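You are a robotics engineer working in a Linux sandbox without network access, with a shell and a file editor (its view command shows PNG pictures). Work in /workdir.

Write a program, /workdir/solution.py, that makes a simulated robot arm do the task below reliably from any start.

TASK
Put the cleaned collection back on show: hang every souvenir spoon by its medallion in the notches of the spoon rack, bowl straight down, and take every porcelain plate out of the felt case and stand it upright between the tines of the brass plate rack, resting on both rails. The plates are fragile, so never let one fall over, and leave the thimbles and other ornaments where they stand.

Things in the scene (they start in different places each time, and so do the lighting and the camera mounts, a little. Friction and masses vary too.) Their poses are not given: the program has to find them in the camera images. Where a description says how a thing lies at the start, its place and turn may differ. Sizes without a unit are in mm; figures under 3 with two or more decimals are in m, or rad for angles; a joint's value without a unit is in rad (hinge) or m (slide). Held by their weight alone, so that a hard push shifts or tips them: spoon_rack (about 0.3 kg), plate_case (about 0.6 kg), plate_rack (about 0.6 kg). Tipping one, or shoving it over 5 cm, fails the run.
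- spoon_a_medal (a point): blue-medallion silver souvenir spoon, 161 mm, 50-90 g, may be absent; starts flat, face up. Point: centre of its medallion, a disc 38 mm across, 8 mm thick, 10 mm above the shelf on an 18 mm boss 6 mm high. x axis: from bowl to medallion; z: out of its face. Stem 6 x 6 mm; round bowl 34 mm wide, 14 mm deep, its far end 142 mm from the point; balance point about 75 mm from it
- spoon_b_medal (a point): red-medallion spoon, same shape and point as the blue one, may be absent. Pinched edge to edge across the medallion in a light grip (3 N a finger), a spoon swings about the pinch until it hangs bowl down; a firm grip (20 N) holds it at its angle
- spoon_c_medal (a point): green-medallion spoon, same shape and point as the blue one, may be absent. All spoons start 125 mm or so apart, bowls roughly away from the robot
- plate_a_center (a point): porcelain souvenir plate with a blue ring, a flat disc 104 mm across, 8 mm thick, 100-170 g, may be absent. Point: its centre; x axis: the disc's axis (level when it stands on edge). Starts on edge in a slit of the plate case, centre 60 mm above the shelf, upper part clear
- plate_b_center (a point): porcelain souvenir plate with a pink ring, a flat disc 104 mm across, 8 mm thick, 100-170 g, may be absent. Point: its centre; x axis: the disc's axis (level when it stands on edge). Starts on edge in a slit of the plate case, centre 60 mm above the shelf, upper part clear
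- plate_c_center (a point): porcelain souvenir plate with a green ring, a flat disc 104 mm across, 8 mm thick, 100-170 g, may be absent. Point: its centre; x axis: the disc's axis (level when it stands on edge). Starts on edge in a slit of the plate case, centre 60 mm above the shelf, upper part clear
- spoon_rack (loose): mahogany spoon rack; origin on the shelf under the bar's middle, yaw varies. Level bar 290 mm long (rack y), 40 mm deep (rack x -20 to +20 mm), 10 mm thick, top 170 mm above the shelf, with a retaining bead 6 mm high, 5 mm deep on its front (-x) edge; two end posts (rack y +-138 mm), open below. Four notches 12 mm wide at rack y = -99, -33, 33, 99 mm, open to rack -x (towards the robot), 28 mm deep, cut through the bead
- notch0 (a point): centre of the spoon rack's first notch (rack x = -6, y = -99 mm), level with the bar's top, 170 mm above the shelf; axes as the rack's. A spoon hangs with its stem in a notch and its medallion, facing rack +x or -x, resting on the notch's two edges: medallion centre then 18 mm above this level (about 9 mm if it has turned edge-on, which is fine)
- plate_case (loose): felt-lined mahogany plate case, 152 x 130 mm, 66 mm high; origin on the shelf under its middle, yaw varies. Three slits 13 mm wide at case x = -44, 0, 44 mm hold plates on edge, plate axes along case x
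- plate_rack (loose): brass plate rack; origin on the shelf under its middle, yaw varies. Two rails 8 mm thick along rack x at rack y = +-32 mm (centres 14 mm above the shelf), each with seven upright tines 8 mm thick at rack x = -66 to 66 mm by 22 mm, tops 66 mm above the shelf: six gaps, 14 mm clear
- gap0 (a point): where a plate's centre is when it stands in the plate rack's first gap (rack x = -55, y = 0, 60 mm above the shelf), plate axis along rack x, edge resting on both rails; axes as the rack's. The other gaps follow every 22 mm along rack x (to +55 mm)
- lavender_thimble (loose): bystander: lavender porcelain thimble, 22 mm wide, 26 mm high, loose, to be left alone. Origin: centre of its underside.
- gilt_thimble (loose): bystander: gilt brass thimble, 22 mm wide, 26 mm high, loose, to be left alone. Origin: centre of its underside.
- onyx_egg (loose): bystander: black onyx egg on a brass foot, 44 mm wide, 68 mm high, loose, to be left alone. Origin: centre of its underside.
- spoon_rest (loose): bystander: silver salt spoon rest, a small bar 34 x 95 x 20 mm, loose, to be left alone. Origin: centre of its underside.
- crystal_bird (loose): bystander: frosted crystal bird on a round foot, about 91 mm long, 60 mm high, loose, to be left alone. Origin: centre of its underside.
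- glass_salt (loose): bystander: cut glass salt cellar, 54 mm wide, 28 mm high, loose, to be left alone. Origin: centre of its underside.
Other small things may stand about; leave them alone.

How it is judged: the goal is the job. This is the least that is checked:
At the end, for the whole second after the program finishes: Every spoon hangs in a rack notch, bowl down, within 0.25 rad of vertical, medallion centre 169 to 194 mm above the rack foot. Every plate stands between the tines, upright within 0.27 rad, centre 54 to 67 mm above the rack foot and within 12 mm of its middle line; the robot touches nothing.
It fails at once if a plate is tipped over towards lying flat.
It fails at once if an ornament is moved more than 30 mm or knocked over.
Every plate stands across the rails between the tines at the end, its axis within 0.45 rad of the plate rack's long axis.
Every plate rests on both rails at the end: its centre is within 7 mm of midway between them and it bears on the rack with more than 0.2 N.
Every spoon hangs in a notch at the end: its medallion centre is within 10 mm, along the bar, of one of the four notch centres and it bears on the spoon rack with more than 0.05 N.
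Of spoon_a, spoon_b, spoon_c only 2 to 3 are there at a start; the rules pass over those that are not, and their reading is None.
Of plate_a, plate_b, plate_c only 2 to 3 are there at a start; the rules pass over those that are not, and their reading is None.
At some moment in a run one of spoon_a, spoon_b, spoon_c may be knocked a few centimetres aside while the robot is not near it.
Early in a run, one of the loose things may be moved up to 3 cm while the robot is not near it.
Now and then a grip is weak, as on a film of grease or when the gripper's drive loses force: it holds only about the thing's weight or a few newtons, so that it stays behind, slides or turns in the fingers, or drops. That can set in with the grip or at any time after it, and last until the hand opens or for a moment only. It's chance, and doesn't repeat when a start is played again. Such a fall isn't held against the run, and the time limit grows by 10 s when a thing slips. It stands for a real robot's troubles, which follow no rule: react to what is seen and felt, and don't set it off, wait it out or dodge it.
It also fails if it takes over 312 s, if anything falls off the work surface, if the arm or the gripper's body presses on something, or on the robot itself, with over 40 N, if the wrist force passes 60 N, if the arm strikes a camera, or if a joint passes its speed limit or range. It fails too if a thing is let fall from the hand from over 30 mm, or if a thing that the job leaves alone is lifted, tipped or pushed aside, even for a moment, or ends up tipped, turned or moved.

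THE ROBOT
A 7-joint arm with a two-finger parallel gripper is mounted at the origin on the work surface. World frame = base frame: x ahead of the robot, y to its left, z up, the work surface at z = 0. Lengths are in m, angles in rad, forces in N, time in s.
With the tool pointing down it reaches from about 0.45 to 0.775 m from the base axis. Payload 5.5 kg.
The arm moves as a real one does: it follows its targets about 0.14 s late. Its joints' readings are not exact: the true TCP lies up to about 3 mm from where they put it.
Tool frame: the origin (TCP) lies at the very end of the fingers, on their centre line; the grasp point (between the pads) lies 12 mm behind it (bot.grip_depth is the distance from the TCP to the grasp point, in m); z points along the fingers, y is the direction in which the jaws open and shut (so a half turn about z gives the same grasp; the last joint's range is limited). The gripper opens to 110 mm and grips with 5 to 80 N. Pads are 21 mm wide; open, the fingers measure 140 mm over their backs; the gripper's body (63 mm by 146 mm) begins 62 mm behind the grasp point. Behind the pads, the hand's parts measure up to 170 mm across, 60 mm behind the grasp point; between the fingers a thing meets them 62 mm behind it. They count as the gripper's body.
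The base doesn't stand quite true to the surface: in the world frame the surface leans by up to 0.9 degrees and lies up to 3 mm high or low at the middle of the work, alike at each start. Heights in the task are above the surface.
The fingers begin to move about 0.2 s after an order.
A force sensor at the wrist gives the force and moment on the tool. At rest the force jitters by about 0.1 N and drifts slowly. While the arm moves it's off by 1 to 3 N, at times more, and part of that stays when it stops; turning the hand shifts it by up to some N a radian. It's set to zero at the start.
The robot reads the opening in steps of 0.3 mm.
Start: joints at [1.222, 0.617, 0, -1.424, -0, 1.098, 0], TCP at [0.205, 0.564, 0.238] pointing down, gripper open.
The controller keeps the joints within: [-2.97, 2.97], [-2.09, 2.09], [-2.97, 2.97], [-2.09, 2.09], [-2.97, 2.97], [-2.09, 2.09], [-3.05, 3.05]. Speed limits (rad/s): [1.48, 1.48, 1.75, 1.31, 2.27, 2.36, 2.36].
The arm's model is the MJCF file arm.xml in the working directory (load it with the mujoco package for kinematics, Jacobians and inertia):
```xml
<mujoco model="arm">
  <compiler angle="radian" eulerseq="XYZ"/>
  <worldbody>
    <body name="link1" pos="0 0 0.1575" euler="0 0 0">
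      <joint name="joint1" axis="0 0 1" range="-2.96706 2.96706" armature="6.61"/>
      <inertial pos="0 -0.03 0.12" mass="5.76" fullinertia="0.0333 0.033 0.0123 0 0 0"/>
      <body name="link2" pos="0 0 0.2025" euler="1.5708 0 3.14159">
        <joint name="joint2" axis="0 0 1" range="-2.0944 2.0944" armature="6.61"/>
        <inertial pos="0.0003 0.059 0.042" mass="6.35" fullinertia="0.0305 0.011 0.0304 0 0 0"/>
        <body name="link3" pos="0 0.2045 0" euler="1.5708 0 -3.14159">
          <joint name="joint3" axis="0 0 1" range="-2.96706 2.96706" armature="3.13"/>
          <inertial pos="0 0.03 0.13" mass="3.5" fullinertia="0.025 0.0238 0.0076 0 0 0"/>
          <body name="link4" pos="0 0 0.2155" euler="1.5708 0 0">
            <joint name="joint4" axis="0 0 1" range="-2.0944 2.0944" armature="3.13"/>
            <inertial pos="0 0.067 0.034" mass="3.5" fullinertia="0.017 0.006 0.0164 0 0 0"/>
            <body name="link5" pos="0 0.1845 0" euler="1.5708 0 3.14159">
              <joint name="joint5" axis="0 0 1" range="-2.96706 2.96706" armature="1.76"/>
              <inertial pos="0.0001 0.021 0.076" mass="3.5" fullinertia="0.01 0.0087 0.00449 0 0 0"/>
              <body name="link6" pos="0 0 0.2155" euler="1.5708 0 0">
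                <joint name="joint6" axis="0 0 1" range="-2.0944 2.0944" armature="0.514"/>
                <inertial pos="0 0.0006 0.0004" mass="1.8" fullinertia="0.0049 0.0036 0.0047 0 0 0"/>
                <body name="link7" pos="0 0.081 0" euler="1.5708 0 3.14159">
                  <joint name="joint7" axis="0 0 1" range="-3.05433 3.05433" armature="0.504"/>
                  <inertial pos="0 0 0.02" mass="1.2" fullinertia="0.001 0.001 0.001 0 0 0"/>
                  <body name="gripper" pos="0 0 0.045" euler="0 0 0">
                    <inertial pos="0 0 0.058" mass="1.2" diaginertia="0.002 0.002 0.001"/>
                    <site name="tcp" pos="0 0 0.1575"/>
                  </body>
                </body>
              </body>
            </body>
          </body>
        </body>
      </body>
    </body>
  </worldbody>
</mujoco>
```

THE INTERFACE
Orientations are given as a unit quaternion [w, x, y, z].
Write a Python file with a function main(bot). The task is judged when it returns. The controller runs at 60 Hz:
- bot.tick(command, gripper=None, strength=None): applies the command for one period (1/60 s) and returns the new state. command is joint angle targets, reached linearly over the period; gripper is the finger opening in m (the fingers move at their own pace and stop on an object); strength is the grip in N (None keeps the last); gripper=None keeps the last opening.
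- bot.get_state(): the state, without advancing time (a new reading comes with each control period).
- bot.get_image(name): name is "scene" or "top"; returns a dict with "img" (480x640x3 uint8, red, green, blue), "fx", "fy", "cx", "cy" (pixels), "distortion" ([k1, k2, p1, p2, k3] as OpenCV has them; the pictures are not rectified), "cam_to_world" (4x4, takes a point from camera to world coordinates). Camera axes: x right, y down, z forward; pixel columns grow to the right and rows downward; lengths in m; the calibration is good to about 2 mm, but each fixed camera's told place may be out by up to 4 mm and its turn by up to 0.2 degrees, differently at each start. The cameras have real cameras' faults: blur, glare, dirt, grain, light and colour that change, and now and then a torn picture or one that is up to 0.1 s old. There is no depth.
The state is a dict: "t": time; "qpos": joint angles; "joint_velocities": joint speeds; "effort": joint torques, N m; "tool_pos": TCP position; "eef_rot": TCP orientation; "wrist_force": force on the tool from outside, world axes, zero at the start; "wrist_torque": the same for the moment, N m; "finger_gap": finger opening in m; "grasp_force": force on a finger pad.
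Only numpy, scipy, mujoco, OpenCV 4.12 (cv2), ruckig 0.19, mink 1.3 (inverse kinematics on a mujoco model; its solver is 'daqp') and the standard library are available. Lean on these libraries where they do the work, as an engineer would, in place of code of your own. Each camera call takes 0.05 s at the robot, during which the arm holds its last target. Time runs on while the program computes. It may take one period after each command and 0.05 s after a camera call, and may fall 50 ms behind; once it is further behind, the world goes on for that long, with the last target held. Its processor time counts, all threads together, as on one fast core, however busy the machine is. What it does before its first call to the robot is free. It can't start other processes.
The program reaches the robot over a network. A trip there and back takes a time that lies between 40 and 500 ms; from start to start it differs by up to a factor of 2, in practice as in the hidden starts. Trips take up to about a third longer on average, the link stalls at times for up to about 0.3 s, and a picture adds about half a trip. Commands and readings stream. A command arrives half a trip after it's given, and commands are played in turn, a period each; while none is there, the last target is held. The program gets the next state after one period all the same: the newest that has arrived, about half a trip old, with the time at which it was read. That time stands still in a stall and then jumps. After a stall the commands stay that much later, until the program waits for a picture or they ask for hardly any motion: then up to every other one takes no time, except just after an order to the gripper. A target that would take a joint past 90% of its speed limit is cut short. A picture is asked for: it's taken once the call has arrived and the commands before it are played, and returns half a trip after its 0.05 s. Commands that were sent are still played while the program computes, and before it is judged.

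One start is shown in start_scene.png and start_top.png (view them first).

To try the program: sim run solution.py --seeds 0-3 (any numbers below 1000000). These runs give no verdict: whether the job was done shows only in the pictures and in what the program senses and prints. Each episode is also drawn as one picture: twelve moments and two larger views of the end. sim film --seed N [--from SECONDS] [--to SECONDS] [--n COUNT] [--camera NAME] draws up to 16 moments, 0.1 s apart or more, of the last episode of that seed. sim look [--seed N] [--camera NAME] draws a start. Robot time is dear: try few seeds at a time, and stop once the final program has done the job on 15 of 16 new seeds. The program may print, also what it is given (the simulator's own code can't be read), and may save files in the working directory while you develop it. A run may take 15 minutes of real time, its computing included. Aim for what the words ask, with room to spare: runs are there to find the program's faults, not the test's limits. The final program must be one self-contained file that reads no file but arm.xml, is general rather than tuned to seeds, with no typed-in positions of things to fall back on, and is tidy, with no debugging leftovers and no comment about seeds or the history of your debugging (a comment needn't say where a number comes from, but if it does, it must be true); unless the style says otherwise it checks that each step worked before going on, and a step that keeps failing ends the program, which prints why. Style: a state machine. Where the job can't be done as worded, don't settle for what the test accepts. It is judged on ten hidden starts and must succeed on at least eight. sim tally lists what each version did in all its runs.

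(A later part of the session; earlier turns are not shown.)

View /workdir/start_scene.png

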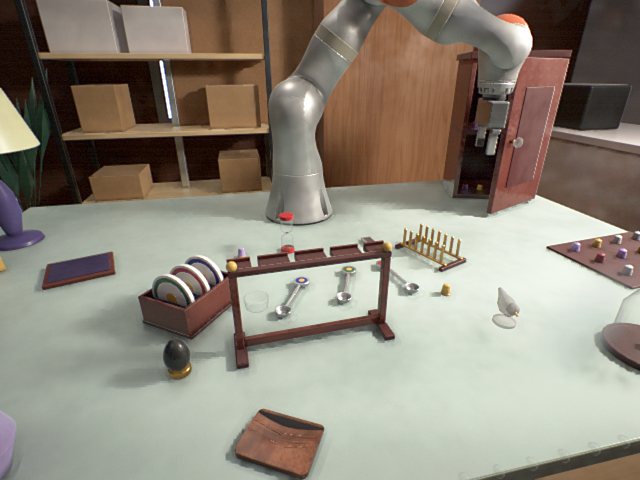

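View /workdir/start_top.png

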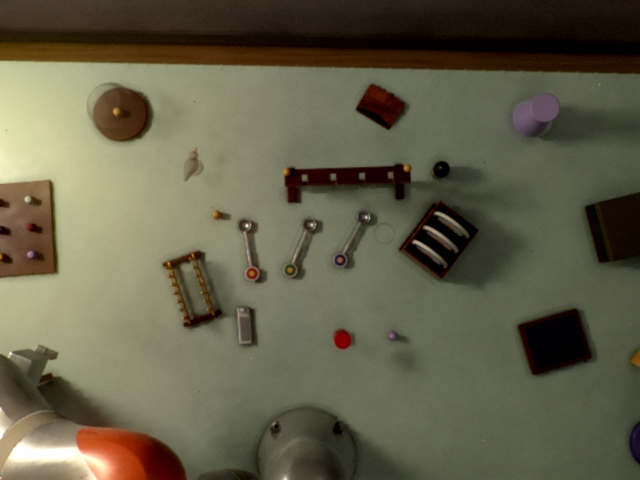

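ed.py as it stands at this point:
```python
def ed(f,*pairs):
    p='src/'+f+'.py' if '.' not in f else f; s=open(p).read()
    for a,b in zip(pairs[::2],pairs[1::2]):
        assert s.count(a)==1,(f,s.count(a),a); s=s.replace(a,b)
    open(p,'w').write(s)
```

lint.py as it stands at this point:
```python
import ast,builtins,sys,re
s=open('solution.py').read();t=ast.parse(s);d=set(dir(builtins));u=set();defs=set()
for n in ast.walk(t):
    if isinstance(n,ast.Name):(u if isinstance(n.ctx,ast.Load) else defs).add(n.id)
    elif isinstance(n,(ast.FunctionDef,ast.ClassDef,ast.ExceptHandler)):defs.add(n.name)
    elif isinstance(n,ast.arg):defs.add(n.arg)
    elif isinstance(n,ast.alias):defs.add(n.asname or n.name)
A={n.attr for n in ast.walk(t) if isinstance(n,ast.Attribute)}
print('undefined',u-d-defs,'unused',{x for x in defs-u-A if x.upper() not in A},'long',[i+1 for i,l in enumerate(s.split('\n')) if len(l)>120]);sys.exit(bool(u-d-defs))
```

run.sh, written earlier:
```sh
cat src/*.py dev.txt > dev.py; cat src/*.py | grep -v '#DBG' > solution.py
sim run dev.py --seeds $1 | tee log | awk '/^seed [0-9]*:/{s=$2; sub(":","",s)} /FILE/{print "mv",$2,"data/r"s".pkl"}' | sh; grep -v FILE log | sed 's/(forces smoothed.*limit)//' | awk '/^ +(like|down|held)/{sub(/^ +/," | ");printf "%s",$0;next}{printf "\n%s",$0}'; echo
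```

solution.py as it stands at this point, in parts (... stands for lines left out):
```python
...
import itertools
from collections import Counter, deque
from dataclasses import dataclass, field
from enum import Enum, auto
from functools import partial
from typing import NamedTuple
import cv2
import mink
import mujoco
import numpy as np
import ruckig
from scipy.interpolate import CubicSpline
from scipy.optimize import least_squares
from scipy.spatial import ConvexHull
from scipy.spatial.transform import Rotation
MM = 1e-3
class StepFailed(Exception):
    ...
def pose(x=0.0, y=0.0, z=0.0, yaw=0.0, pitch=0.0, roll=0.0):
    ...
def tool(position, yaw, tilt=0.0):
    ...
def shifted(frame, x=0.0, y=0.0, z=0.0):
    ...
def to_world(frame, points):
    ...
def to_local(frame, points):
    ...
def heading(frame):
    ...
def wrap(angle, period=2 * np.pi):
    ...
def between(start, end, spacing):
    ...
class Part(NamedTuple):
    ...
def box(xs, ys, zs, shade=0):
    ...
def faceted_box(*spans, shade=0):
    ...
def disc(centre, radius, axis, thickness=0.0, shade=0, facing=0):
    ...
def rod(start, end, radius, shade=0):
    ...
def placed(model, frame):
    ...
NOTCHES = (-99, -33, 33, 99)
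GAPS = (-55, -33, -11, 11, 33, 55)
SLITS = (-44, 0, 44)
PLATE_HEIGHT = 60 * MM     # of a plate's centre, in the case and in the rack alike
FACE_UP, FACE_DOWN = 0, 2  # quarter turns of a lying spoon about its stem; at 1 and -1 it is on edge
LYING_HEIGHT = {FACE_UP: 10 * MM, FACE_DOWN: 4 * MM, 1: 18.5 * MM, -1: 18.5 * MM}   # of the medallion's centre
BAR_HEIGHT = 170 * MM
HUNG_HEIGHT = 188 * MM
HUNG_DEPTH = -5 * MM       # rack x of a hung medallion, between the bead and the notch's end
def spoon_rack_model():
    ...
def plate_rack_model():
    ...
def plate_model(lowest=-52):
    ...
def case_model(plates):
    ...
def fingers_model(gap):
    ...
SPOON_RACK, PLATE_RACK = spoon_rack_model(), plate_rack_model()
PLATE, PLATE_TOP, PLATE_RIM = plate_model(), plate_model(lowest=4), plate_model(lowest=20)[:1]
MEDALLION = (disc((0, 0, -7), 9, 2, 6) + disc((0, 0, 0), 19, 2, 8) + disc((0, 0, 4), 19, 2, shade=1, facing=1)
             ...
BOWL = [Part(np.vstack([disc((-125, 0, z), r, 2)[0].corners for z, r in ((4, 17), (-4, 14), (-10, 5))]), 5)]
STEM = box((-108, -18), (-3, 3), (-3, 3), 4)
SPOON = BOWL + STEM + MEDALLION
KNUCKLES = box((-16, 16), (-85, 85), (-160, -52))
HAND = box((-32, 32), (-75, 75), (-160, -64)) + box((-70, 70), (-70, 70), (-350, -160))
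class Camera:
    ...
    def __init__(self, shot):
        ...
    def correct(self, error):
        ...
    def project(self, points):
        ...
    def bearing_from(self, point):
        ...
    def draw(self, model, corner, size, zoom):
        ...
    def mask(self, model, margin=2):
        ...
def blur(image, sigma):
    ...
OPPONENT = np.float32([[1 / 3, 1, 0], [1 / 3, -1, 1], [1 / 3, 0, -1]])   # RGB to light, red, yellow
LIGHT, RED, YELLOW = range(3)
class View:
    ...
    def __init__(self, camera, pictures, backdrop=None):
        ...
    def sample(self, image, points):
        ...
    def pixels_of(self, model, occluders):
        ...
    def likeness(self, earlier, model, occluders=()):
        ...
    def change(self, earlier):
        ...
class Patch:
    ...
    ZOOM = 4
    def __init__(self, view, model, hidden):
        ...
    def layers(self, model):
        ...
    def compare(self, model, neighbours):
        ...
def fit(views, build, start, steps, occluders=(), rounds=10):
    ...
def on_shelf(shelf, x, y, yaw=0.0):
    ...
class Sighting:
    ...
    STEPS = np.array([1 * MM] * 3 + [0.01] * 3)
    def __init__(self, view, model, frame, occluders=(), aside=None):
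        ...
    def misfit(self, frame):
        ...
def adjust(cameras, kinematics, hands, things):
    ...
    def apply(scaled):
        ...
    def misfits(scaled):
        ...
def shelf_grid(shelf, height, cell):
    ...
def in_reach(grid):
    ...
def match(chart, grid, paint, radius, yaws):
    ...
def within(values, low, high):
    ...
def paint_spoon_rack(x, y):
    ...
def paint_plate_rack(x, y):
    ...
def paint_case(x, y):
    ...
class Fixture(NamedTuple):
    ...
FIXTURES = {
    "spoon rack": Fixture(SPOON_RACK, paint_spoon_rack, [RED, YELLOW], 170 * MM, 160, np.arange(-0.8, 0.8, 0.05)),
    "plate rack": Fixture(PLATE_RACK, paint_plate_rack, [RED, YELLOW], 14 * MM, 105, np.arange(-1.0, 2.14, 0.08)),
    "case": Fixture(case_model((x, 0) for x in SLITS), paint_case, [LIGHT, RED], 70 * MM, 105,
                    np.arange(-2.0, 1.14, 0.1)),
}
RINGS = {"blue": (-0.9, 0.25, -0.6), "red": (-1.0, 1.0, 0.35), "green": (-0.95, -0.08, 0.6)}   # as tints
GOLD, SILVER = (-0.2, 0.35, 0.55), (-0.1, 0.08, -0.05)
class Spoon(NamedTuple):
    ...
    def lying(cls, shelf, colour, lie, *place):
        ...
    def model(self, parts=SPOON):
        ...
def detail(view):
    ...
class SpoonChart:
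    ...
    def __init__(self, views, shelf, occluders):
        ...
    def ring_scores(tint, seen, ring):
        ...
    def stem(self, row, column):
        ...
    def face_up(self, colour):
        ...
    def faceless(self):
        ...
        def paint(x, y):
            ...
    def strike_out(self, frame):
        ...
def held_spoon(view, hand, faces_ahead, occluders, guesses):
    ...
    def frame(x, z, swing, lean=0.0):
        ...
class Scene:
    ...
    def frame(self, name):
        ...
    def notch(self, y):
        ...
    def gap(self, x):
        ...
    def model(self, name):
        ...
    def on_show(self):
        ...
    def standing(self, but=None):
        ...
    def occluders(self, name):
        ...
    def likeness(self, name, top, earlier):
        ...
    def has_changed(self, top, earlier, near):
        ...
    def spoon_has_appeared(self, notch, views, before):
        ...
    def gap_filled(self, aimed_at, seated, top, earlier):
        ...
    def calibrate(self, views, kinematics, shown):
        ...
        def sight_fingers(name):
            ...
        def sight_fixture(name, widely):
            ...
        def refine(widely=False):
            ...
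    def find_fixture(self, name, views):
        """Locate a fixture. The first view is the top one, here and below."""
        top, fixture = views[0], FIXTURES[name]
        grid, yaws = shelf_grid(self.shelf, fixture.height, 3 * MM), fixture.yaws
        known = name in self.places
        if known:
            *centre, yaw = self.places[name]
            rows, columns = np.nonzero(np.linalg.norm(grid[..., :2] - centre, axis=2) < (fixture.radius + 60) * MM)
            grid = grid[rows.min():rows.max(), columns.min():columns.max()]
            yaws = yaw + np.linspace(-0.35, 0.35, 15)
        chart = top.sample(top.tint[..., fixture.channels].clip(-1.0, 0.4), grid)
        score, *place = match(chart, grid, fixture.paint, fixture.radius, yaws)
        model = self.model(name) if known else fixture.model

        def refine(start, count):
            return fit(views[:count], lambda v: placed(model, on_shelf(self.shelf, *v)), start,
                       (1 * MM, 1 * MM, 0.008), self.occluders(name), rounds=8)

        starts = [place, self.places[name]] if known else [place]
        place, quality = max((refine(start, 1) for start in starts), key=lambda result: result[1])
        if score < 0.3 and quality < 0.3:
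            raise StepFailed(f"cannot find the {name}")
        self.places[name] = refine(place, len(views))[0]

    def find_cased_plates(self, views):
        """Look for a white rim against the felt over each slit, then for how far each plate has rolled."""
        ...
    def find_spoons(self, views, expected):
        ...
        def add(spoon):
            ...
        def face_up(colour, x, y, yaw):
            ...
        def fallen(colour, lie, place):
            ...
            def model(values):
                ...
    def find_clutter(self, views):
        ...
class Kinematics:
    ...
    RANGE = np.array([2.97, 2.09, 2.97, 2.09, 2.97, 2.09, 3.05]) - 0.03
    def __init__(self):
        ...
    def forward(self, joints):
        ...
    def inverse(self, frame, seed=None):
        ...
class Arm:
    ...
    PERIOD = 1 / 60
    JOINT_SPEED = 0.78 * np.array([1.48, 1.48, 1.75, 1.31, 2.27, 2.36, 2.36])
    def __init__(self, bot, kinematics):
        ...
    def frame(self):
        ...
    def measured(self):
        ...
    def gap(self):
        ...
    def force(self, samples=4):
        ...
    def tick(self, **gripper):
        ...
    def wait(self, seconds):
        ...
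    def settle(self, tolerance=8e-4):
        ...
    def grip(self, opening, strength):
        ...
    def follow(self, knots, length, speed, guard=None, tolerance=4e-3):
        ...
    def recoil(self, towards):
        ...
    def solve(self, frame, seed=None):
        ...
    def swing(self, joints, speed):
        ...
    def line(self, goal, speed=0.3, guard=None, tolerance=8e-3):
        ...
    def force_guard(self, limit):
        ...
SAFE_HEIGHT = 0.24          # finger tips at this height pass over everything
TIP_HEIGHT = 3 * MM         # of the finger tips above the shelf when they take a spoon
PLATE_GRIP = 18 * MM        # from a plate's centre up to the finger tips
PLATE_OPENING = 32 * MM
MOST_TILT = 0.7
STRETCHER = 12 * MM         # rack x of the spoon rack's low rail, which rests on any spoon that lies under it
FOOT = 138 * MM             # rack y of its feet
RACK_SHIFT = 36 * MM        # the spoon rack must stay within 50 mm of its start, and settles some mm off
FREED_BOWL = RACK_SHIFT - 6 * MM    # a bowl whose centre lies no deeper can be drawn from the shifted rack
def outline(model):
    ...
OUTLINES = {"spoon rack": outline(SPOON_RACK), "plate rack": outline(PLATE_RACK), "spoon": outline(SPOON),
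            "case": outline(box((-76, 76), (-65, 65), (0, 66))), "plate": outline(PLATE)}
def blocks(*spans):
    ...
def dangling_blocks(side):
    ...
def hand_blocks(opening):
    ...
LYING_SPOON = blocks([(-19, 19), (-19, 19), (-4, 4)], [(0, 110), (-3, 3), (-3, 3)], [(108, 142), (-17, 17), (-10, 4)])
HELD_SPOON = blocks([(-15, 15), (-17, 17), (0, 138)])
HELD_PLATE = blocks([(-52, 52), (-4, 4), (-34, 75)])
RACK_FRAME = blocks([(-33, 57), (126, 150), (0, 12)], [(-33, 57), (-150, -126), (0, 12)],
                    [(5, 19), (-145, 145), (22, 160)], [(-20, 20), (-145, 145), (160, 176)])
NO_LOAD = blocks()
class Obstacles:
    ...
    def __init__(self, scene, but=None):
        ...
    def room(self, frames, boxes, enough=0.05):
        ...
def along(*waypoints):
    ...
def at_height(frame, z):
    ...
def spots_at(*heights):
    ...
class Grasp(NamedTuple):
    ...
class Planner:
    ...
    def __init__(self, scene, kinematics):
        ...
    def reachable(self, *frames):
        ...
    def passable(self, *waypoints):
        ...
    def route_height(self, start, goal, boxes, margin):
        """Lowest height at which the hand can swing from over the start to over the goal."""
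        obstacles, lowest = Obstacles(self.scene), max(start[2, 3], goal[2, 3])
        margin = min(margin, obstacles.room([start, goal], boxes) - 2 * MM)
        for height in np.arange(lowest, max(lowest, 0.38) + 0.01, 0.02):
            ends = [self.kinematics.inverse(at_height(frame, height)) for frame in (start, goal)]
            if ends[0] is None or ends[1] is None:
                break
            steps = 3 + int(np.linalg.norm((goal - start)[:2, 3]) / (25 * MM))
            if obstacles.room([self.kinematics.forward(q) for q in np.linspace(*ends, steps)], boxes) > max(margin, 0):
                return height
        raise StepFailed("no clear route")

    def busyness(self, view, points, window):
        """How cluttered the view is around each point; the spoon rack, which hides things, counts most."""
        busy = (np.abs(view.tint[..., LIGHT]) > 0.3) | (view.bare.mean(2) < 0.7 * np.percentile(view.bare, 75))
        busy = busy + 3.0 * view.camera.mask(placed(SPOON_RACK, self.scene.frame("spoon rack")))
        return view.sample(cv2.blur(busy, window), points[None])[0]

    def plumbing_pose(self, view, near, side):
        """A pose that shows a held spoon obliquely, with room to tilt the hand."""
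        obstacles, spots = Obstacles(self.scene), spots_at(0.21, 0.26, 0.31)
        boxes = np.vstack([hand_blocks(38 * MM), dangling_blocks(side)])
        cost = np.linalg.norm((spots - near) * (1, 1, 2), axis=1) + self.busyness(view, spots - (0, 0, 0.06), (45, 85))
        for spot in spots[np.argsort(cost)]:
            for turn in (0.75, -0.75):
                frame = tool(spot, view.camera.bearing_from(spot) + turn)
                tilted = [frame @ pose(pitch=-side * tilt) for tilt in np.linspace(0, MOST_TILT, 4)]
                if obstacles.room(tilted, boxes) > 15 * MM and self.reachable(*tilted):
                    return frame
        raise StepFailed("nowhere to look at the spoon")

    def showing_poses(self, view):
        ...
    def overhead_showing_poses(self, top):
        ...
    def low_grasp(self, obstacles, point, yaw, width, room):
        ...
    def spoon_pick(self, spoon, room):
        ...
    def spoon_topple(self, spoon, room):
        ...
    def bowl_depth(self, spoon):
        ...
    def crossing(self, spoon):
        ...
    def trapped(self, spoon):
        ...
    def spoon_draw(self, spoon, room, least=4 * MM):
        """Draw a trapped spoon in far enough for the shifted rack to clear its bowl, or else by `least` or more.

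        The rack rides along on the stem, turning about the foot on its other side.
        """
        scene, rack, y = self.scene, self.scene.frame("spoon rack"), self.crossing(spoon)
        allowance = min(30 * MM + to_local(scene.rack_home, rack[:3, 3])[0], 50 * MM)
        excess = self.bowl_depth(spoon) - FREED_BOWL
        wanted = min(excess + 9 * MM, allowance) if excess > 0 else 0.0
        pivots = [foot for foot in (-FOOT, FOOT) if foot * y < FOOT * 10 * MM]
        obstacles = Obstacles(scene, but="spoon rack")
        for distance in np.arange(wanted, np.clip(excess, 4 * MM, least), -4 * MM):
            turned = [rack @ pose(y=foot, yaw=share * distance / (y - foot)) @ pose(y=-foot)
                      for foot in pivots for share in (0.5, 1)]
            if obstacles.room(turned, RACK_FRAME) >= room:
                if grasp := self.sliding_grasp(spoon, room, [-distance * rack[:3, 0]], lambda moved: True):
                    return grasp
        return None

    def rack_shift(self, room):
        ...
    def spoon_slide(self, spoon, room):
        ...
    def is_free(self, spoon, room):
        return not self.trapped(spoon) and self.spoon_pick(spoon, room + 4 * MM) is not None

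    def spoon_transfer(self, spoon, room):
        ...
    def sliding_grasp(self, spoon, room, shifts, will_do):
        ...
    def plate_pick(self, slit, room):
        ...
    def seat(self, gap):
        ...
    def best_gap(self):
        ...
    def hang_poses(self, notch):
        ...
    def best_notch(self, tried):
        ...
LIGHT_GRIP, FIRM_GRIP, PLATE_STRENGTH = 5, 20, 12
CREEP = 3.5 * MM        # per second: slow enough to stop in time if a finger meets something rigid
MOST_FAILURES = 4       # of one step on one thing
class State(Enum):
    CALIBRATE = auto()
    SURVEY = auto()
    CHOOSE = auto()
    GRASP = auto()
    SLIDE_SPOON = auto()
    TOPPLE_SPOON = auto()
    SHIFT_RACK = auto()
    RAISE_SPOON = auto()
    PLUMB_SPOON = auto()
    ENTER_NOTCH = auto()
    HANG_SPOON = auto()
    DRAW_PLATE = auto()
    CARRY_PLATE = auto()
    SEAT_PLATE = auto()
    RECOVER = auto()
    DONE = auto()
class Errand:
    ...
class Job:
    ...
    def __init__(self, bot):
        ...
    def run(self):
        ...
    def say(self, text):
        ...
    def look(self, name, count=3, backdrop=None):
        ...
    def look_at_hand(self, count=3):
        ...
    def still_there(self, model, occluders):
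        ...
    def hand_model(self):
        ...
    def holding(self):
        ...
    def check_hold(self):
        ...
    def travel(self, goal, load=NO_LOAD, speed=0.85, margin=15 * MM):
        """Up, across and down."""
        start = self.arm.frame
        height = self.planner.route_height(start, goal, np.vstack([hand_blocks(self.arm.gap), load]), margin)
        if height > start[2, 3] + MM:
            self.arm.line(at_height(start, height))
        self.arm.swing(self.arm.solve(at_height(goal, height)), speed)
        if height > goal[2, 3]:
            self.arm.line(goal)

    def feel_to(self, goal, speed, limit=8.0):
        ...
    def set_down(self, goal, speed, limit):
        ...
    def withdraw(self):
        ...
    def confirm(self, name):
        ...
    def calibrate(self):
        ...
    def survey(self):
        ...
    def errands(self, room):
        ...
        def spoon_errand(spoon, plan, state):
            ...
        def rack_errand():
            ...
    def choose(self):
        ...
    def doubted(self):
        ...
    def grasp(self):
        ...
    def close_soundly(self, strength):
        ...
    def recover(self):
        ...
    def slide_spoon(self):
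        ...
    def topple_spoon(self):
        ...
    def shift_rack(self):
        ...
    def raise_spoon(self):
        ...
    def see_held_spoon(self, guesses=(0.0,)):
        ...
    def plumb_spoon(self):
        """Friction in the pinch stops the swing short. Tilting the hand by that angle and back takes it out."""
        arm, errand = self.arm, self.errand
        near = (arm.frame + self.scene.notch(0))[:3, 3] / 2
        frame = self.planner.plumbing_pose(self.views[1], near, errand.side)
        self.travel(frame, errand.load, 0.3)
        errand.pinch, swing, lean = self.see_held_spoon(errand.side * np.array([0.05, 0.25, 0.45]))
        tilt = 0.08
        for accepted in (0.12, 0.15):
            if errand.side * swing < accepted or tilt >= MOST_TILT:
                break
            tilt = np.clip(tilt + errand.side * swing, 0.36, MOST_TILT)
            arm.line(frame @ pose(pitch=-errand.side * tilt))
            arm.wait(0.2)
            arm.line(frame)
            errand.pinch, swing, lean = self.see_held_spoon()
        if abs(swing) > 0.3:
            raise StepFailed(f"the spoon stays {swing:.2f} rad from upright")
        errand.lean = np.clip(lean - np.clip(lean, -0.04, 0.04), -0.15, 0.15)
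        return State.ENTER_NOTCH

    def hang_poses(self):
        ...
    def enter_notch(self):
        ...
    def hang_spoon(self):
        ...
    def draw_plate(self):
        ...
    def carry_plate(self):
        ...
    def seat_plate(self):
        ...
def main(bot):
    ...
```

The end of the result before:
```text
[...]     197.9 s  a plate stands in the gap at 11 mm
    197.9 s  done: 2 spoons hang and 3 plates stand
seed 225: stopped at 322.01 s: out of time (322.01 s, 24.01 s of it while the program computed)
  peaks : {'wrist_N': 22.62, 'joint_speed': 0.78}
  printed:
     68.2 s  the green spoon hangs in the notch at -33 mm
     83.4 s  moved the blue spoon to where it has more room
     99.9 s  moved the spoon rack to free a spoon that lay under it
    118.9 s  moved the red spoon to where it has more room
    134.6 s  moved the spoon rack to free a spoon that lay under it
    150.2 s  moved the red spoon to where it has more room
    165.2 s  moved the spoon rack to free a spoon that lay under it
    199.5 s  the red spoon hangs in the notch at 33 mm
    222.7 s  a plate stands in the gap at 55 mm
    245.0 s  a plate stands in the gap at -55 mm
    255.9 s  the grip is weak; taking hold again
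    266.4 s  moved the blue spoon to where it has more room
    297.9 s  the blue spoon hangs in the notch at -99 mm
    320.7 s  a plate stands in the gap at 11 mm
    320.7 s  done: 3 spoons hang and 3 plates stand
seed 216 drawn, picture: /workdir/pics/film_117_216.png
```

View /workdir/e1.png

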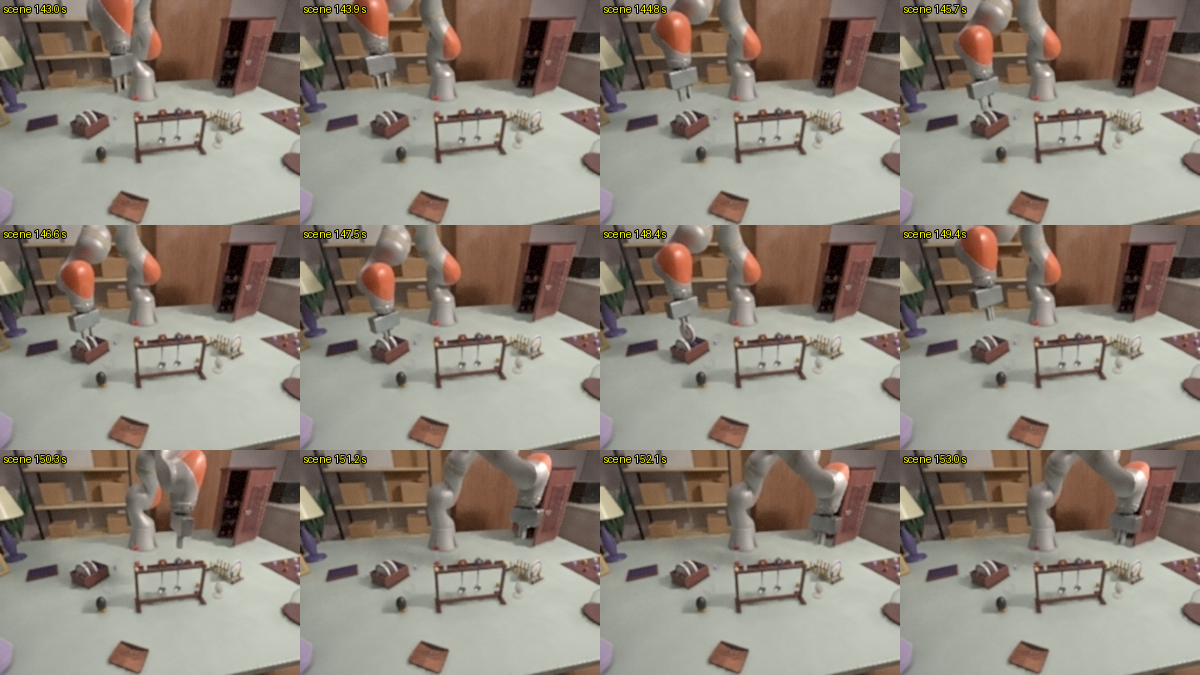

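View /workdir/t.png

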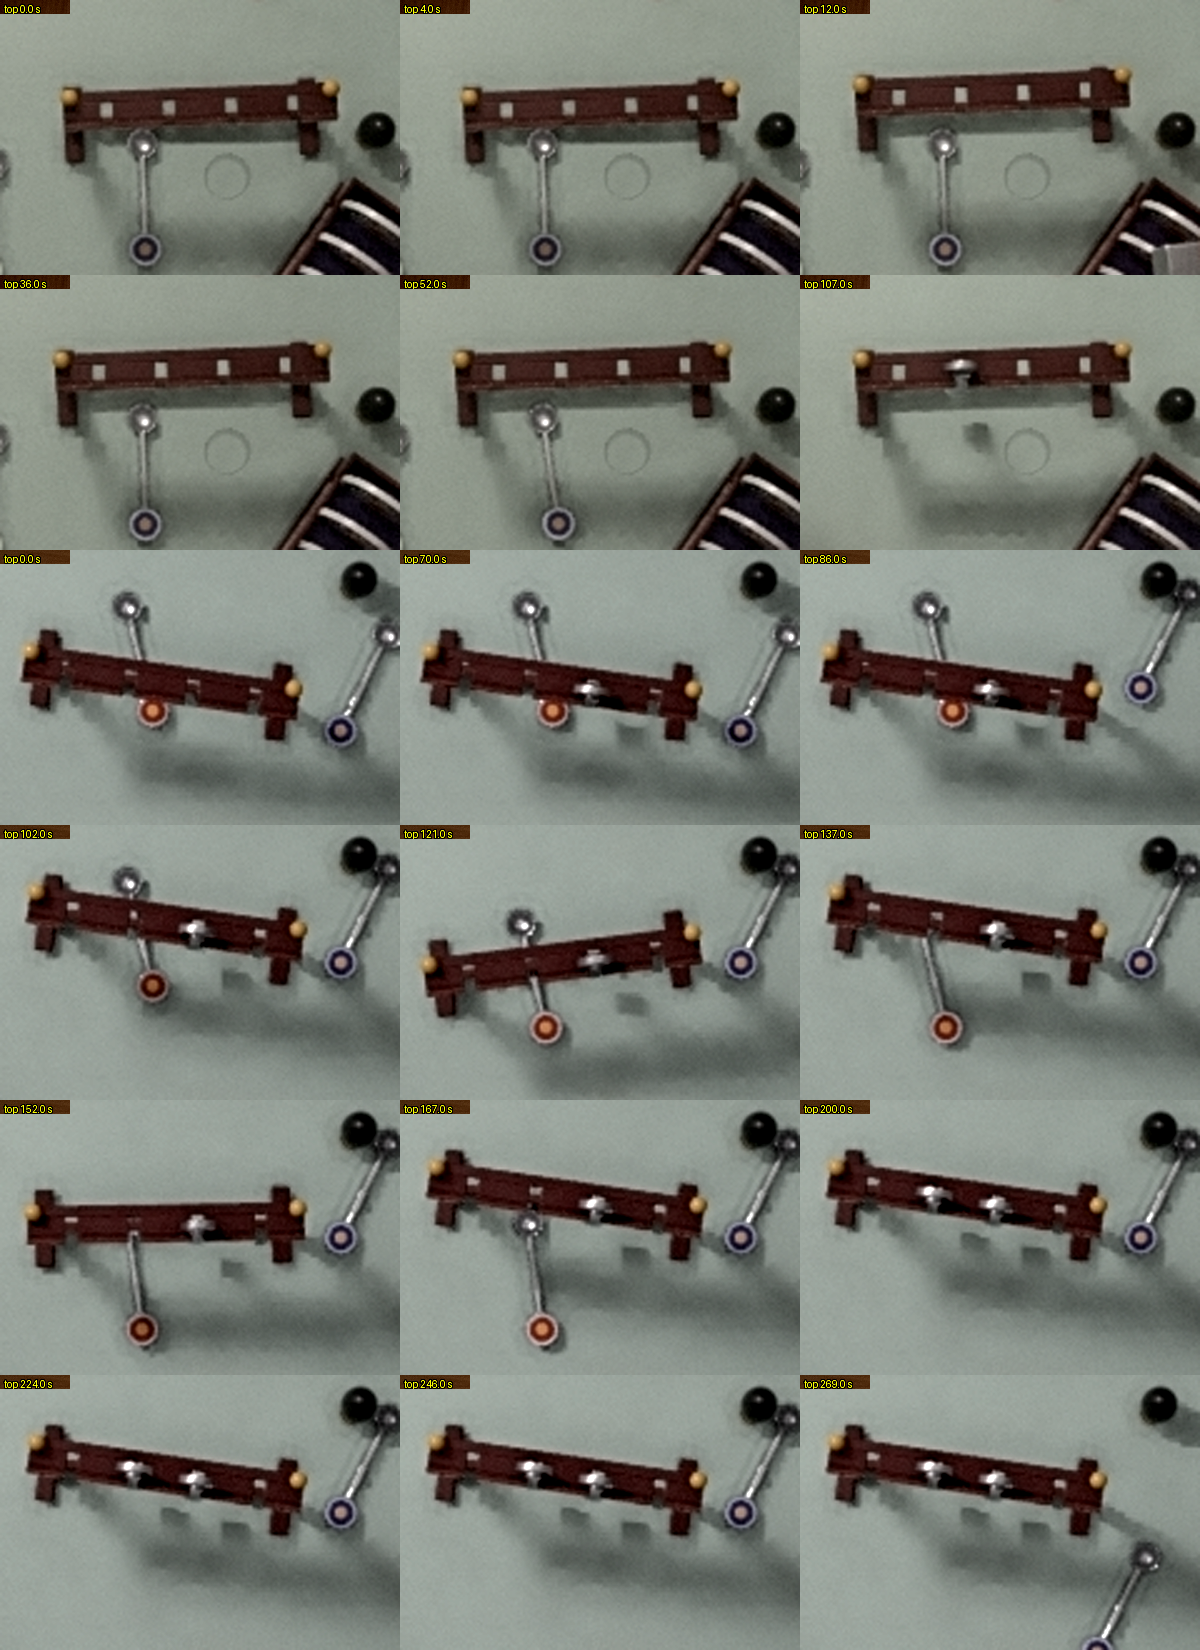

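```bash
cd /workdir && python - <<'E'
from ed import ed
ed('60_plan','''can swing from over the start to over the goal."""''','''can swing from over the start to over the goal, or None."""''',
'''                return height
        raise StepFailed("no clear route")
''','''                return height
        return None

    def route(self, start, goal, boxes, margin):
        """The (height, end) of each leg; a detour leads nearer the base, where the arm reaches higher."""
        if height := self.route_height(start, goal, boxes, margin):
            return [(height, goal)]
        spots = spots_at(SAFE_HEIGHT)
        spots = spots[np.hypot(spots[:, 0], spots[:, 1]) < 0.6]
        for spot in sorted(spots, key=lambda spot: np.linalg.norm(2 * spot - (start + goal)[:3, 3]))[:60:3]:
            via = tool(spot, heading(start))
            legs = [(self.route_height(*ends, boxes, margin), ends[1]) for ends in ((start, via), (via, goal))]
            if all(height for height, _ in legs):
                return legs
        raise StepFailed("no clear route")
''','''    def plumbing_pose(self, view, near, side):
        """A pose that shows a held spoon obliquely, with room to tilt the hand."""
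''','''    def plumbing_pose(self, view, start, side):
        """A pose on the way to the rack that shows a held spoon obliquely, with room to tilt the hand."""
        goal = self.hang_poses(self.best_notch(Counter()))[0]
        near = (start + goal)[:3, 3] / 2
''','''                if obstacles.room(tilted, boxes) > 15 * MM and self.reachable(*tilted):
''','''                if (obstacles.room(tilted, boxes) > 15 * MM and self.reachable(*tilted)
                        and self.route_height(start, frame, boxes, 15 * MM)
                        and self.route_height(frame, goal, np.vstack([hand_blocks(38 * MM), HELD_SPOON]), 10 * MM)):
''','''        allowance = min(30 * MM + to_local(scene.rack_home, rack[:3, 3])[0], 50 * MM)
''','''        pivots = [foot for foot in (-FOOT, FOOT) if foot * y < FOOT * 10 * MM]
        most_turn = min((30 * MM + to_local(scene.rack_home, rack[:3, 3])[0]) / FOOT, 0.42)
        allowance = most_turn * min(abs(y - foot) for foot in pivots)
''','''if excess > 0 else 0.0
        pivots = [foot for foot in (-FOOT, FOOT) if foot * y < FOOT * 10 * MM]
''','''if excess > 0 else 0.0
''','''        return not self.trapped(spoon) and self.spoon_pick(spoon, room + 4 * MM) is not None
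''','''        clear = Obstacles(self.scene, but=spoon.colour).room([spoon.frame], LYING_SPOON) > 3 * room
        return clear and not self.trapped(spoon) and self.spoon_pick(spoon, room + 4 * MM) is not None
''')
ed('70_job','''        start = self.arm.frame
        height = self.planner.route_height(start, goal, np.vstack([hand_blocks(self.arm.gap), load]), margin)
        if height > start[2, 3] + MM:
            self.arm.line(at_height(start, height))
        self.arm.swing(self.arm.solve(at_height(goal, height)), speed)
        if height > goal[2, 3]:
            self.arm.line(goal)
''','''        arm = self.arm
        for height, end in self.planner.route(arm.frame, goal, np.vstack([hand_blocks(arm.gap), load]), margin):
            if abs(height - arm.frame[2, 3]) > MM:
                arm.line(at_height(arm.frame, height))
            arm.swing(arm.solve(at_height(end, height)), speed)
        if height > goal[2, 3]:
            arm.line(goal)
''','''        near = (arm.frame + self.scene.notch(0))[:3, 3] / 2
        frame = self.planner.plumbing_pose(self.views[1], near, errand.side)
''','''        frame = self.planner.plumbing_pose(self.views[1], arm.frame, errand.side)
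''')
ed('40_survey','''        starts = [place, self.places[name]] if known else [place]
        place, quality = max((refine(start, 1) for start in starts), key=lambda result: result[1])
        if score''','''        covered = name == "plate rack" and self.racked   # then too little of it may show to go by
        starts = ([self.places[name]] if known else []) + ([] if covered else [place])
        place, quality = max((refine(start, 1) for start in starts), key=lambda result: result[1])
        if covered and quality < 0.3:
            return
        if score''')
E
cat src/*.py | grep -v '#DBG' > solution.py; python lint.py; cat sv.py pl.py
```

```text
undefined set() unused {'main', '__init__', '_'} long []
import glob,pickle,time,sys
for f in sorted(glob.glob('src/*.py')): exec(open(f).read())
cv2.setNumThreads(1)
np.set_printoptions(linewidth=200,suppress=True,precision=3)
def overlay(sc,v):
    im=np.clip((v.colour@np.linalg.inv(OPPONENT))*150,0,255).astype(np.uint8);im=cv2.resize(im,None,fx=2,fy=2,interpolation=cv2.INTER_CUBIC)
    for m in [sc.standing()]+[s.model() for s in sc.spoons]:
        cv2.drawContours(im,cv2.findContours(v.camera.draw(m,np.zeros(2),(640,480),2),1,1)[0],-1,(0,255,255))
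    for p in v.camera.project(sc.clutter[(sc.clutter[:,2]<.032)&(sc.clutter[:,2]>.017)]): cv2.circle(im,tuple(np.int32(p*2+1)),1,(255,0,255),-1)
    return im[...,::-1]
def survey(seed):
    d=pickle.load(open(f'data/s{seed}.pkl','rb'));V=[View(Camera(d[n][0]),[x['img'] for x in d[n][:3]]) for n in('top','scene')]
    sc=Scene();sc.dbg={};sc.shelf=pose(z=.003,pitch=.006,roll=.006);T=[time.time()]
    for n in FIXTURES: sc.find_fixture(n,V[:1])
    sc.find_cased_plates(V[:1]);T+=[time.time()]
    th=[(sc.places[n],[g for g in(Sighting(v,sc.model(n),sc.frame(n),sc.standing(n) if n!='spoon rack' else ()) for v in V) if g.quality>.35]) for n in FIXTURES]
    sc.shelf=adjust([v.camera for v in V],Kinematics(),[],th)[0];T+=[time.time()]
    for n in FIXTURES: sc.find_fixture(n,V)
    sc.find_cased_plates(V);T+=[time.time()];sc.find_spoons(V,set());T+=[time.time()];sc.find_clutter(V);T+=[time.time()]
    print(seed,np.diff(T).round(1),np.int32(np.round(list(sc.cased.values()))).tolist(),sc.dbg,flush=True)
    pickle.dump(sc,open(f'data/sc{seed}.pkl','wb'))
    return sc,V
def go(seed):
    sc,V=survey(seed);im=cv2.resize(overlay(sc,V[0])[250:720,170:1090],None,fx=.65,fy=.65,interpolation=cv2.INTER_AREA);cv2.putText(im,str(seed),(5,20),0,.7,(0,255,255),2);return im
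if __name__=='__main__':
    from multiprocessing import Pool
    r=Pool(4).map(go,range(48))
    for p in range(3):
        ims=(r+r)[p*18:p*18+18]
        cv2.imwrite(f'pics/m{p}.png',np.vstack([np.hstack(ims[i:i+3]) for i in range(0,18 if p<2 else 12,3)]))
from sv import *
def go(seed):
    sc,V=survey(seed);P=Planner(sc,Kinematics());t=time.time();o=[]
    n=len(P.showing_poses(V[1]));o.append(f'show {n} {time.time()-t:.1f}s rack {np.round(sc.places["spoon rack"],2)}')
    for s in sc.spoons:
        t=time.time();g=P.spoon_pick(s,.004)
        if g:o.append(f'{s.colour[0]} pick room{g.room*1e3:.0f} tilt{np.arccos(-g.approach[2][2,2]):.2f} back{np.linalg.norm((g.onward[0]-s.frame)[:2,3])*1e3:.0f} {time.time()-t:.1f}s')
        else:
            g=P.spoon_slide(s,.004);o.append(f'{s.colour[0]} SLIDE {g and (g.width,(g.onward[0]-g.approach[2])[:2,3])} {time.time()-t:.1f}s')
    o.append(str([bool(P.plate_pick(x,.004)) for x in sc.cased]+[P.best_gap(),P.best_notch(Counter())]+[bool(P.hang_poses(n)) for n in NOTCHES]).replace('True','1'))
    print(seed,'P',' | '.join(o),flush=True)
if __name__=='__main__':
    from multiprocessing import Pool
    Pool(4).map(go,range(48))
```

```bash
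cd /workdir && export OMP_NUM_THREADS=1 OPENBLAS_NUM_THREADS=1; cat > ps.py <<'E'
from sv import *
import copy,io,contextlib,os
def play(sc,V,rng):
    j=Job.__new__(Job);j.scene=sc;k=Kinematics();P=j.planner=Planner(sc,k);sc.rack_home=sc.frame('spoon rack')
    park=at_height(k.forward(np.array([1.222,.617,0,-1.424,0,1.098,0])),SAFE_HEIGHT);o='';cpu=time.process_time();far=0
    def route(a,b,load,gap,m=.015):
        nonlocal o
        if len(P.route(a,b,np.vstack([hand_blocks(gap),load]),m))>1:o+='~'
    try:
      while (sc.spoons or sc.cased) and len(o)<20:
        e=next((e for room in(.004,.0015) for e in j.errands(room) if e.grasp),None)
        if not e: o+=' STUCK';break
        g=e.grasp;route(park,g.approach[0],NO_LOAD,g.opening)
        if e.action is State.SHIFT_RACK:
            f=np.linalg.inv(sc.shelf)@g.onward[0]@np.linalg.inv(g.approach[-1])@sc.frame('spoon rack');sc.places['spoon rack']=np.array([*f[:2,3],heading(f)]);o+='R'
        elif e.action is State.DRAW_PLATE:
            x=P.best_gap();route(shifted(g.approach[-1],z=.125),shifted(P.seat(x),z=.085),HELD_PLATE,.008,.01);del sc.cased[e.thing];sc.racked.add(x);o+='p'
        else:
            i=[s.colour for s in sc.spoons].index(e.thing);s=sc.spoons[i]
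            if e.action is State.SLIDE_SPOON:
                d=(g.onward[-1]-g.approach[-1])[:3,3];y=P.crossing(s)
                if y is not None:
                    ft=-FOOT*np.sign(y);f=np.linalg.inv(sc.shelf)@sc.frame('spoon rack')@pose(y=ft,yaw=np.arctan(np.linalg.norm(d)/(y-ft)))@pose(y=-ft);sc.places['spoon rack']=np.array([*f[:2,3],heading(f)]);o+='d'
                    far=max(far,np.linalg.norm((sc.frame('spoon rack')-sc.rack_home)[:3,3]))
                else:o+='s' if len(g.onward)==1 else 't'
                sc.spoons[i]=Spoon.lying(sc.shelf,s.colour,0,*(s.frame[:2,3]+d[:2]+rng.normal(0,.0007,2)),heading(s.frame)+rng.normal(0,.01))
            else:
                f=P.plumbing_pose(V[1],g.onward[1],e.side);n=P.best_notch(Counter());route(f,P.hang_poses(n)[0]@pose(z=.007),HELD_SPOON,.038,.01)
                route(P.hang_poses(n)[0]@pose(z=.007),park,HELD_SPOON,.038);sc.hung[n]=s.colour;del sc.spoons[i];o+='H'
    except StepFailed as f:o+=' FAIL '+str(f)
    w=o.split(' ')[0];cpu=time.process_time()-cpu
    return '%s(%d,c%.0f%s)'%(o,41+sum(dict(R=15,d=15,s=15,t=20,H=30,p=22).get(c,0) for c in w)+cpu*.4,cpu,',f%.0f'%(far*1e3) if far else '')
def go(seed):
    fn=f'data/pv{seed}.pkl'
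    if not os.path.exists(fn):
        with contextlib.redirect_stdout(io.StringIO()):pickle.dump(survey(seed),open(fn,'wb'))
    sc0,V=pickle.load(open(fn,'rb'));rng=np.random.default_rng(seed);out=[]
    for v in range(4):
        sc=copy.deepcopy(sc0)
        for _ in range(60 if v else 0):
            t=copy.deepcopy(sc0);t.places['spoon rack']=t.places['spoon rack']+(*rng.uniform(-.025,.025,2),0);i=rng.integers(len(t.spoons));s=t.spoons[i]
            t.spoons[i]=Spoon.lying(t.shelf,s.colour,0,*(s.frame[:2,3]+rng.uniform(-.03,.03,2)),heading(s.frame)+rng.uniform(-.2,.2))
            if all(Obstacles(t,but=s.colour).room([s.frame],LYING_SPOON)>.0005 for s in t.spoons) and Obstacles(t,but='spoon rack').room([t.frame('spoon rack')],RACK_FRAME)>.002:sc=t;break
        out.append(play(sc,V,rng))
    return seed,out
if __name__=='__main__':
    from multiprocessing import Pool
    for s,o in Pool(4).map(go,list(map(int,sys.argv[1:])) or range(48),1):print(s,*o)
E
time python ps.py
```

```bash
cd /workdir && sh run.sh 222 > out; cut -c1-170 out
```

```text
0 HHHppp(197,c1) HHHppp(197,c0) HHHppp(197,c1) HHHppp(197,c1)
1 dRdHHRdRHppp(291,c10,f16) sHRdRHpppd STUCK(262,c52,f33) RHHdRHppp(244,c6,f15) dRHsdRHHppp(273,c4,f8)
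2 HHppp(167,c0) HHppp(167,c0) HHppp(167,c1) HHppp(167,c0)
3 HHppp(167,c0) HsHppp(182,c1) HHppp(167,c0) HHppp(167,c0)
4 HHHppp(197,c0) HsHHppp(212,c1) HHHppp(197,c0) HHHppp(197,c0)
5 HsHHppp(212,c1) HHsHppp(212,c1) HHHppp(197,c0) HHHppp(197,c1)
6 HHHppp(197,c1) HHsHppp(212,c1) HHHppp(197,c1) HHHppp(197,c0)
7 HHppp(167,c0) HHppp(167,c0) HHppp(167,c0) HHppp(167,c0)
8 dRHHHppp(227,c1,f20) dRHHHppp(227,c1,f9) dHHRdRHppp(257,c1,f21) dRHHHppp(227,c1,f23)
9 HHHppp(197,c1) HHHppp(197,c1) HHHppp(197,c0) HHHppp(197,c1)
10 HHHppp(197,c1) HHHppp(197,c1) HHHppp(197,c1) HHHppp(197,c1)
11 HHppp(167,c0) HHppp(167,c0) RHHppp(182,c0) HHppp(167,c0)
12 HHHppp(197,c0) HHHppp(197,c0) HHHppp(197,c0) HHHppp(197,c0)
13 HHppp(167,c0) HHppp(167,c0) HHppp(167,c1) HHppp(167,c1)
14 HHHppp(197,c0) HHHppp(197,c0) HHHppp(197,c0) HHHppp(197,c0)
15 HsHppp(182,c1) HsHppp(182,c1) HsHppp(182,c1) HsHppp(182,c1)
16 HHsHppp(212,c1) HHHppp(197,c1) HHsHppp(212,c1) RHHsHppp(227,c1)
17 HHHppp(197,c1) HHHppp(197,c0) HHHppp(197,c1) HHsHppp(212,c1)
18 HHHppp(197,c1) HHHppp(197,c1) HHsHppp(212,c1) HHHppp(197,c0)
19 dRHHppp(197,c1,f9) HRdRdRHppp(242,c1,f21) dRHHppp(197,c1,f11) HRdRHppp(212,c1,f24)
20 HHHppp(197,c1) HHHppp(197,c1) HHHppp(197,c1) HHHppp(197,c1)
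21 HHHppp(197,c0) HHHppp(197,c0) HHHppp(197,c0) HHHppp(197,c0)
22 HHHppp(197,c1) HHHppp(197,c1) HHHppp(197,c1) HHHppp(197,c0)
23 HHsHppp(212,c1) HHsHppp(212,c1) HHsHppp(212,c1) HsHsHppp(227,c1)
24 HHppp(167,c0) HHppp(167,c0) HHppp(167,c0) HHppp(167,c0)
25 HHHppp(197,c1) HHHppp(197,c0) HHHppp(197,c0) HHHppp(197,c0)
26 HHppp(167,c0) HHppp(167,c0) HHppp(167,c0) HHppp(167,c1)
27 HHHppp(197,c0) HHHppp(197,c0) HHHppp(197,c0) HHHppp(197,c0)
28 HHppp(167,c0) HHppp(167,c0) HHppp(167,c0) HHppp(167,c0)
29 HHppp(167,c0) HHppp(167,c1) HHppp(167,c1) HHppp(167,c1)
30 HHsHppp(212,c1) sHHsHppp(227,c1) HHsHppp(212,c1) HHsHppp(212,c1)
31 HHppp(167,c1) HHppp(167,c1) HHppp(167,c1) HHppp(167,c1)
32 dRHHppp(197,c1,f14) HdRHppp(197,c1,f29) dRHHppp(197,c1,f10) dRsHHppp(212,c1,f4)
33 dRHHHppp(227,c1,f13) dRHHHppp(227,c1,f10) dRHHHppp(227,c1,f26) RHHHppp(212,c1)
34 HHHppp(197,c0) HHHppp(197,c0) HHHppp(197,c0) HHHppp(197,c1)
35 HHHppp(197,c1) HHHppp(197,c1) HHHppp(197,c1) HHHppp(197,c1)
36 HHsHppp(212,c1) HHsHppp(212,c1) HHsHppp(212,c1) HHsHppp(212,c1)
37 HHppp(167,c0) HHppp(167,c0) HHppp(167,c1) HHppp(167,c0)
38 HsHppp(182,c1) sHsHppp(197,c1) HHppp(167,c1) HsHppp(182,c1)
39 HHppp(167,c0) HHppp(167,c0) HHppp(167,c1) HHppp(167,c0)
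40 HHHppp(197,c1) HHHppp(197,c1) HHHppp(197,c1) HHHppp(197,c1)
41 HHppp(167,c0) HHppp(167,c0) HHppp(167,c0) HHppp(167,c0)
42 HHHppp(197,c1) HHHppp(197,c1) HHHppp(197,c1) HHHppp(197,c0)
43 dRHtHppp(217,c1,f11) RHtHppp(202,c1) tHRddRdRHppp(279,c6,f16) dRHtHppp(217,c1,f11)
44 HHppp(167,c1) HHppp(167,c1) HHppp(167,c1) HHppp(167,c1)
45 HHHppp(197,c0) HHHppp(197,c0) HHHppp(197,c0) HHHppp(197,c0)
46 HHHppp(197,c1) HHHppp(197,c1) HHHppp(197,c1) HHHppp(197,c1)
47 HHHppp(197,c1) HHHppp(197,c0) HHHppp(197,c1) HHHppp(197,c1)

real	1m39.593s
user	6m23.237s
sys	0m2.544s
```

```text
undefined set() unused {'main', '_', '__init__'} long []

seed 222: ran (230.82 s, 18.75 s of it while the program computed)
  peaks : {'wrist_N': 17.53, 'joint_speed': 0.78}
       shelf [-0.23  9.32 -0.03] [-0.08 -0.23 -0.59  1.97 -0.29 -0.48  0.  ]
       37 {'hands': 9, 'b': 0.94, 'g': 0.91, 'r': 0.61} [[-44, 2], [0, 0], [44, 2]] [ 620.9  -39.3 -147.   401.3  285.4  662.9] ('blue', 'SLIDE_SPOON')
     50.5 s  moved the blue spoon to where it has more room | like 0.04
       52 {'b': 0.93, 'g': 0.91, 'r': 0.61} [[-44, 2], [0, 0], [44, 2]] [593.5 -36.  -58.2 401.3 285.4 662.9] ('green', 'SLIDE_SPOON')
     64.8 s  moved the green spoon to where it has more room
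       66 {'b': 0.94, 'g': 0.9, 'r': 0.6} [[-44, 2], [0, 0], [44, 2]] [593.5 -36.  -58.2 401.3 285.4 662.9] ('green', 'RAISE_SPOON') | held 1.8 -5.8 sw0.15 ln-0.01 q0.86 
     95.4 s  the green spoon hangs in the notch at 33 mm
       95 {'app': [0.316, 0.19], 'b': 0.93, 'r': 0.61} [[-44, 2], [0, 0], [44, 2]] [593.5 -36.  -58.2 401.3 285.4 662.9] ('spoon rack', 'SHIFT_RACK') | down at 3.7 peak 1
    108.6 s  moved the spoon rack to free a spoon that lay under it | like 0.02
       111 {'b': 0.92, 'r': 0.61} [[-44, 3], [0, 0], [44, 2]] [ 652.1  -44.1 -145.2  401.3  285.4  662.9] ('blue', 'RAISE_SPOON')
    122.1 s  RAISE_SPOON failed: the thing is not in the hand (opening 0.6 mm)
       125 {'b': 0.93, 'r': 0.63} [[-44, 2], [0, 0], [44, 2]] [ 652.1  -44.1 -145.2  401.3  285.4  662.9] ('blue', 'RAISE_SPOON') | held 1.7 -6.4 sw0.15 ln-0.01 q0.81 | h
    148.7 s  the spoon rack has moved | held 6.8 -4.0 sw0.07 ln-0.02 q0.87 | down at 5.3 peak 5.8
    165.4 s  the blue spoon hangs in the notch at -33 mm
       165 {'app': [0.371, 0.218], 'r': 0.63} [[-44, 2], [0, 0], [44, 2]] [ 662.6  -45.9 -144.5  401.3  285.4  662.9] (-44, 'DRAW_PLATE') | down at 23.0 peak 19.7
    185.9 s  a plate stands in the gap at 55 mm
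       186 {'app': 0.4, 'r': 0.59} [[0, 0], [44, 2]] [ 662.6  -45.9 -144.5  401.3  285.4  662.9] (0, 'DRAW_PLATE') | down at 24.0 peak 16.5
    206.5 s  a plate stands in the gap at -55 mm
       206 {'app': 0.33, 'r': 0.57} [[44, 2]] [ 662.6  -45.9 -144.5  401.3  285.2  666.7] (44, 'DRAW_PLATE') | down at 23.8 peak 16.1
    227.5 s  a plate stands in the gap at 11 mm | like 0.63
       228 {'app': 0.38, 'r': 0.58} [] [ 662.6  -45.9 -144.5  401.8  284.9  659.8] None
    227.5 s  done: 2 spoons hang and 3 plates stand
    calibrate travel 1474 line 6 0.74 0.03
    calibrate travel 1475 swing 10 1.22 0.05
    calibrate calibrate 1512 look 2 0.54 0.06
    calibrate calibrate 1515 find_fixture 3 0.43 0.42
    calibrate travel 1477 line 7 0.61 0.03
    calibrate calibrate 1522 look 9 0.66 0.07
    calibrate calibrate 1523 calibrate 1 4.51 4.46
    survey travel 1475 swing 10 1.63 0.06
    survey travel 1477 line 3 0.3 0.01
    survey survey 1532 look 20 0.59 0.06
    survey survey 1542 find_fixture 10 0.27 0.25
    survey survey 1545 find_cased_plates 10 0.14 0.13
    survey survey 1546 find_spoons 10 0.46 0.48
    survey survey 1547 find_clutter 10 0.16 0.13
    choose <genexpr> 1593 look 9 0.17 0.02
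    choose <genexpr> 1593 has_changed 9 0.06 0.06
    grasp travel 1475 swing 9 1.72 0.05
    grasp feel_to 1480 line 28 1.05 0.03
    grasp look_at_hand 1452 look 9 0.36 0.02
    grasp close_soundly 1629 grip 9 0.57 0.02
    grasp close_soundly 1630 wait 9 0.12 0.0
    slide_spoon feel_to 1480 line 2 0.94 0.02
    slide_spoon slide_spoon 1660 grip 2 0.67 0.01
    slide_spoon withdraw 1492 line 4 0.99 0.02
    grasp travel 1477 line 7 0.38 0.01
    raise_spoon feel_to 1480 line 6 1.07 0.04
    plumb_spoon travel 1475 swing 2 1.7 0.04
    plumb_spoon look_at_hand 1452 look 4 0.69 0.05
    plumb_spoon plumb_spoon 1717 line 2 1.3 0.03
    plumb_spoon plumb_spoon 1718 wait 2 0.2 0.01
    plumb_spoon plumb_spoon 1719 line 2 1.34 0.03
    enter_notch travel 1474 line 3 0.9 0.03
    enter_notch travel 1475 swing 4 2.05 0.07
    enter_notch travel 1477 line 3 0.89 0.02
    enter_notch look_at_hand 1452 look 5 0.51 0.04
    enter_notch feel_to 1480 line 2 1.74 0.06
    hang_spoon hang_spoon 1747 line 2 0.71 0.03
    hang_spoon set_down 1486 line 2 1.27 0.06
    hang_spoon hang_spoon 1751 grip 2 0.56 0.02
    hang_spoon withdraw 1492 line 2 0.82 0.03
    shift_rack feel_to 1480 line 1 0.52 0.02
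    shift_rack shift_rack 1682 line 1 2.05 0.1
    shift_rack set_down 1486 line 1 2.19 0.09
    shift_rack shift_rack 1685 grip 1 0.68 0.02
    shift_rack withdraw 1492 line 1 0.92 0.04
    recover recover 1641 grip 1 0.56 0.02
    survey travel 1474 line 1 0.61 0.03
    plumb_spoon travel 1474 line 1 1.04 0.04
    plumb_spoon travel 1477 line 1 1.15 0.04
    enter_notch confirm 1501 look 2 0.68 0.06
    enter_notch confirm 1502 find_fixture 1 0.22 0.22
    draw_plate draw_plate 1762 line 3 1.44 0.07
    carry_plate travel 1475 swing 3 1.78 0.07
    carry_plate travel 1477 line 3 0.68 0.03
    carry_plate look_at_hand 1452 look 3 0.35 0.03
    seat_plate set_down 1486 line 12 1.16 0.05
    seat_plate seat_plate 1792 grip 3 0.68 0.03
    seat_plate withdraw 1492 line 3 1.21 0.05
1 run
```

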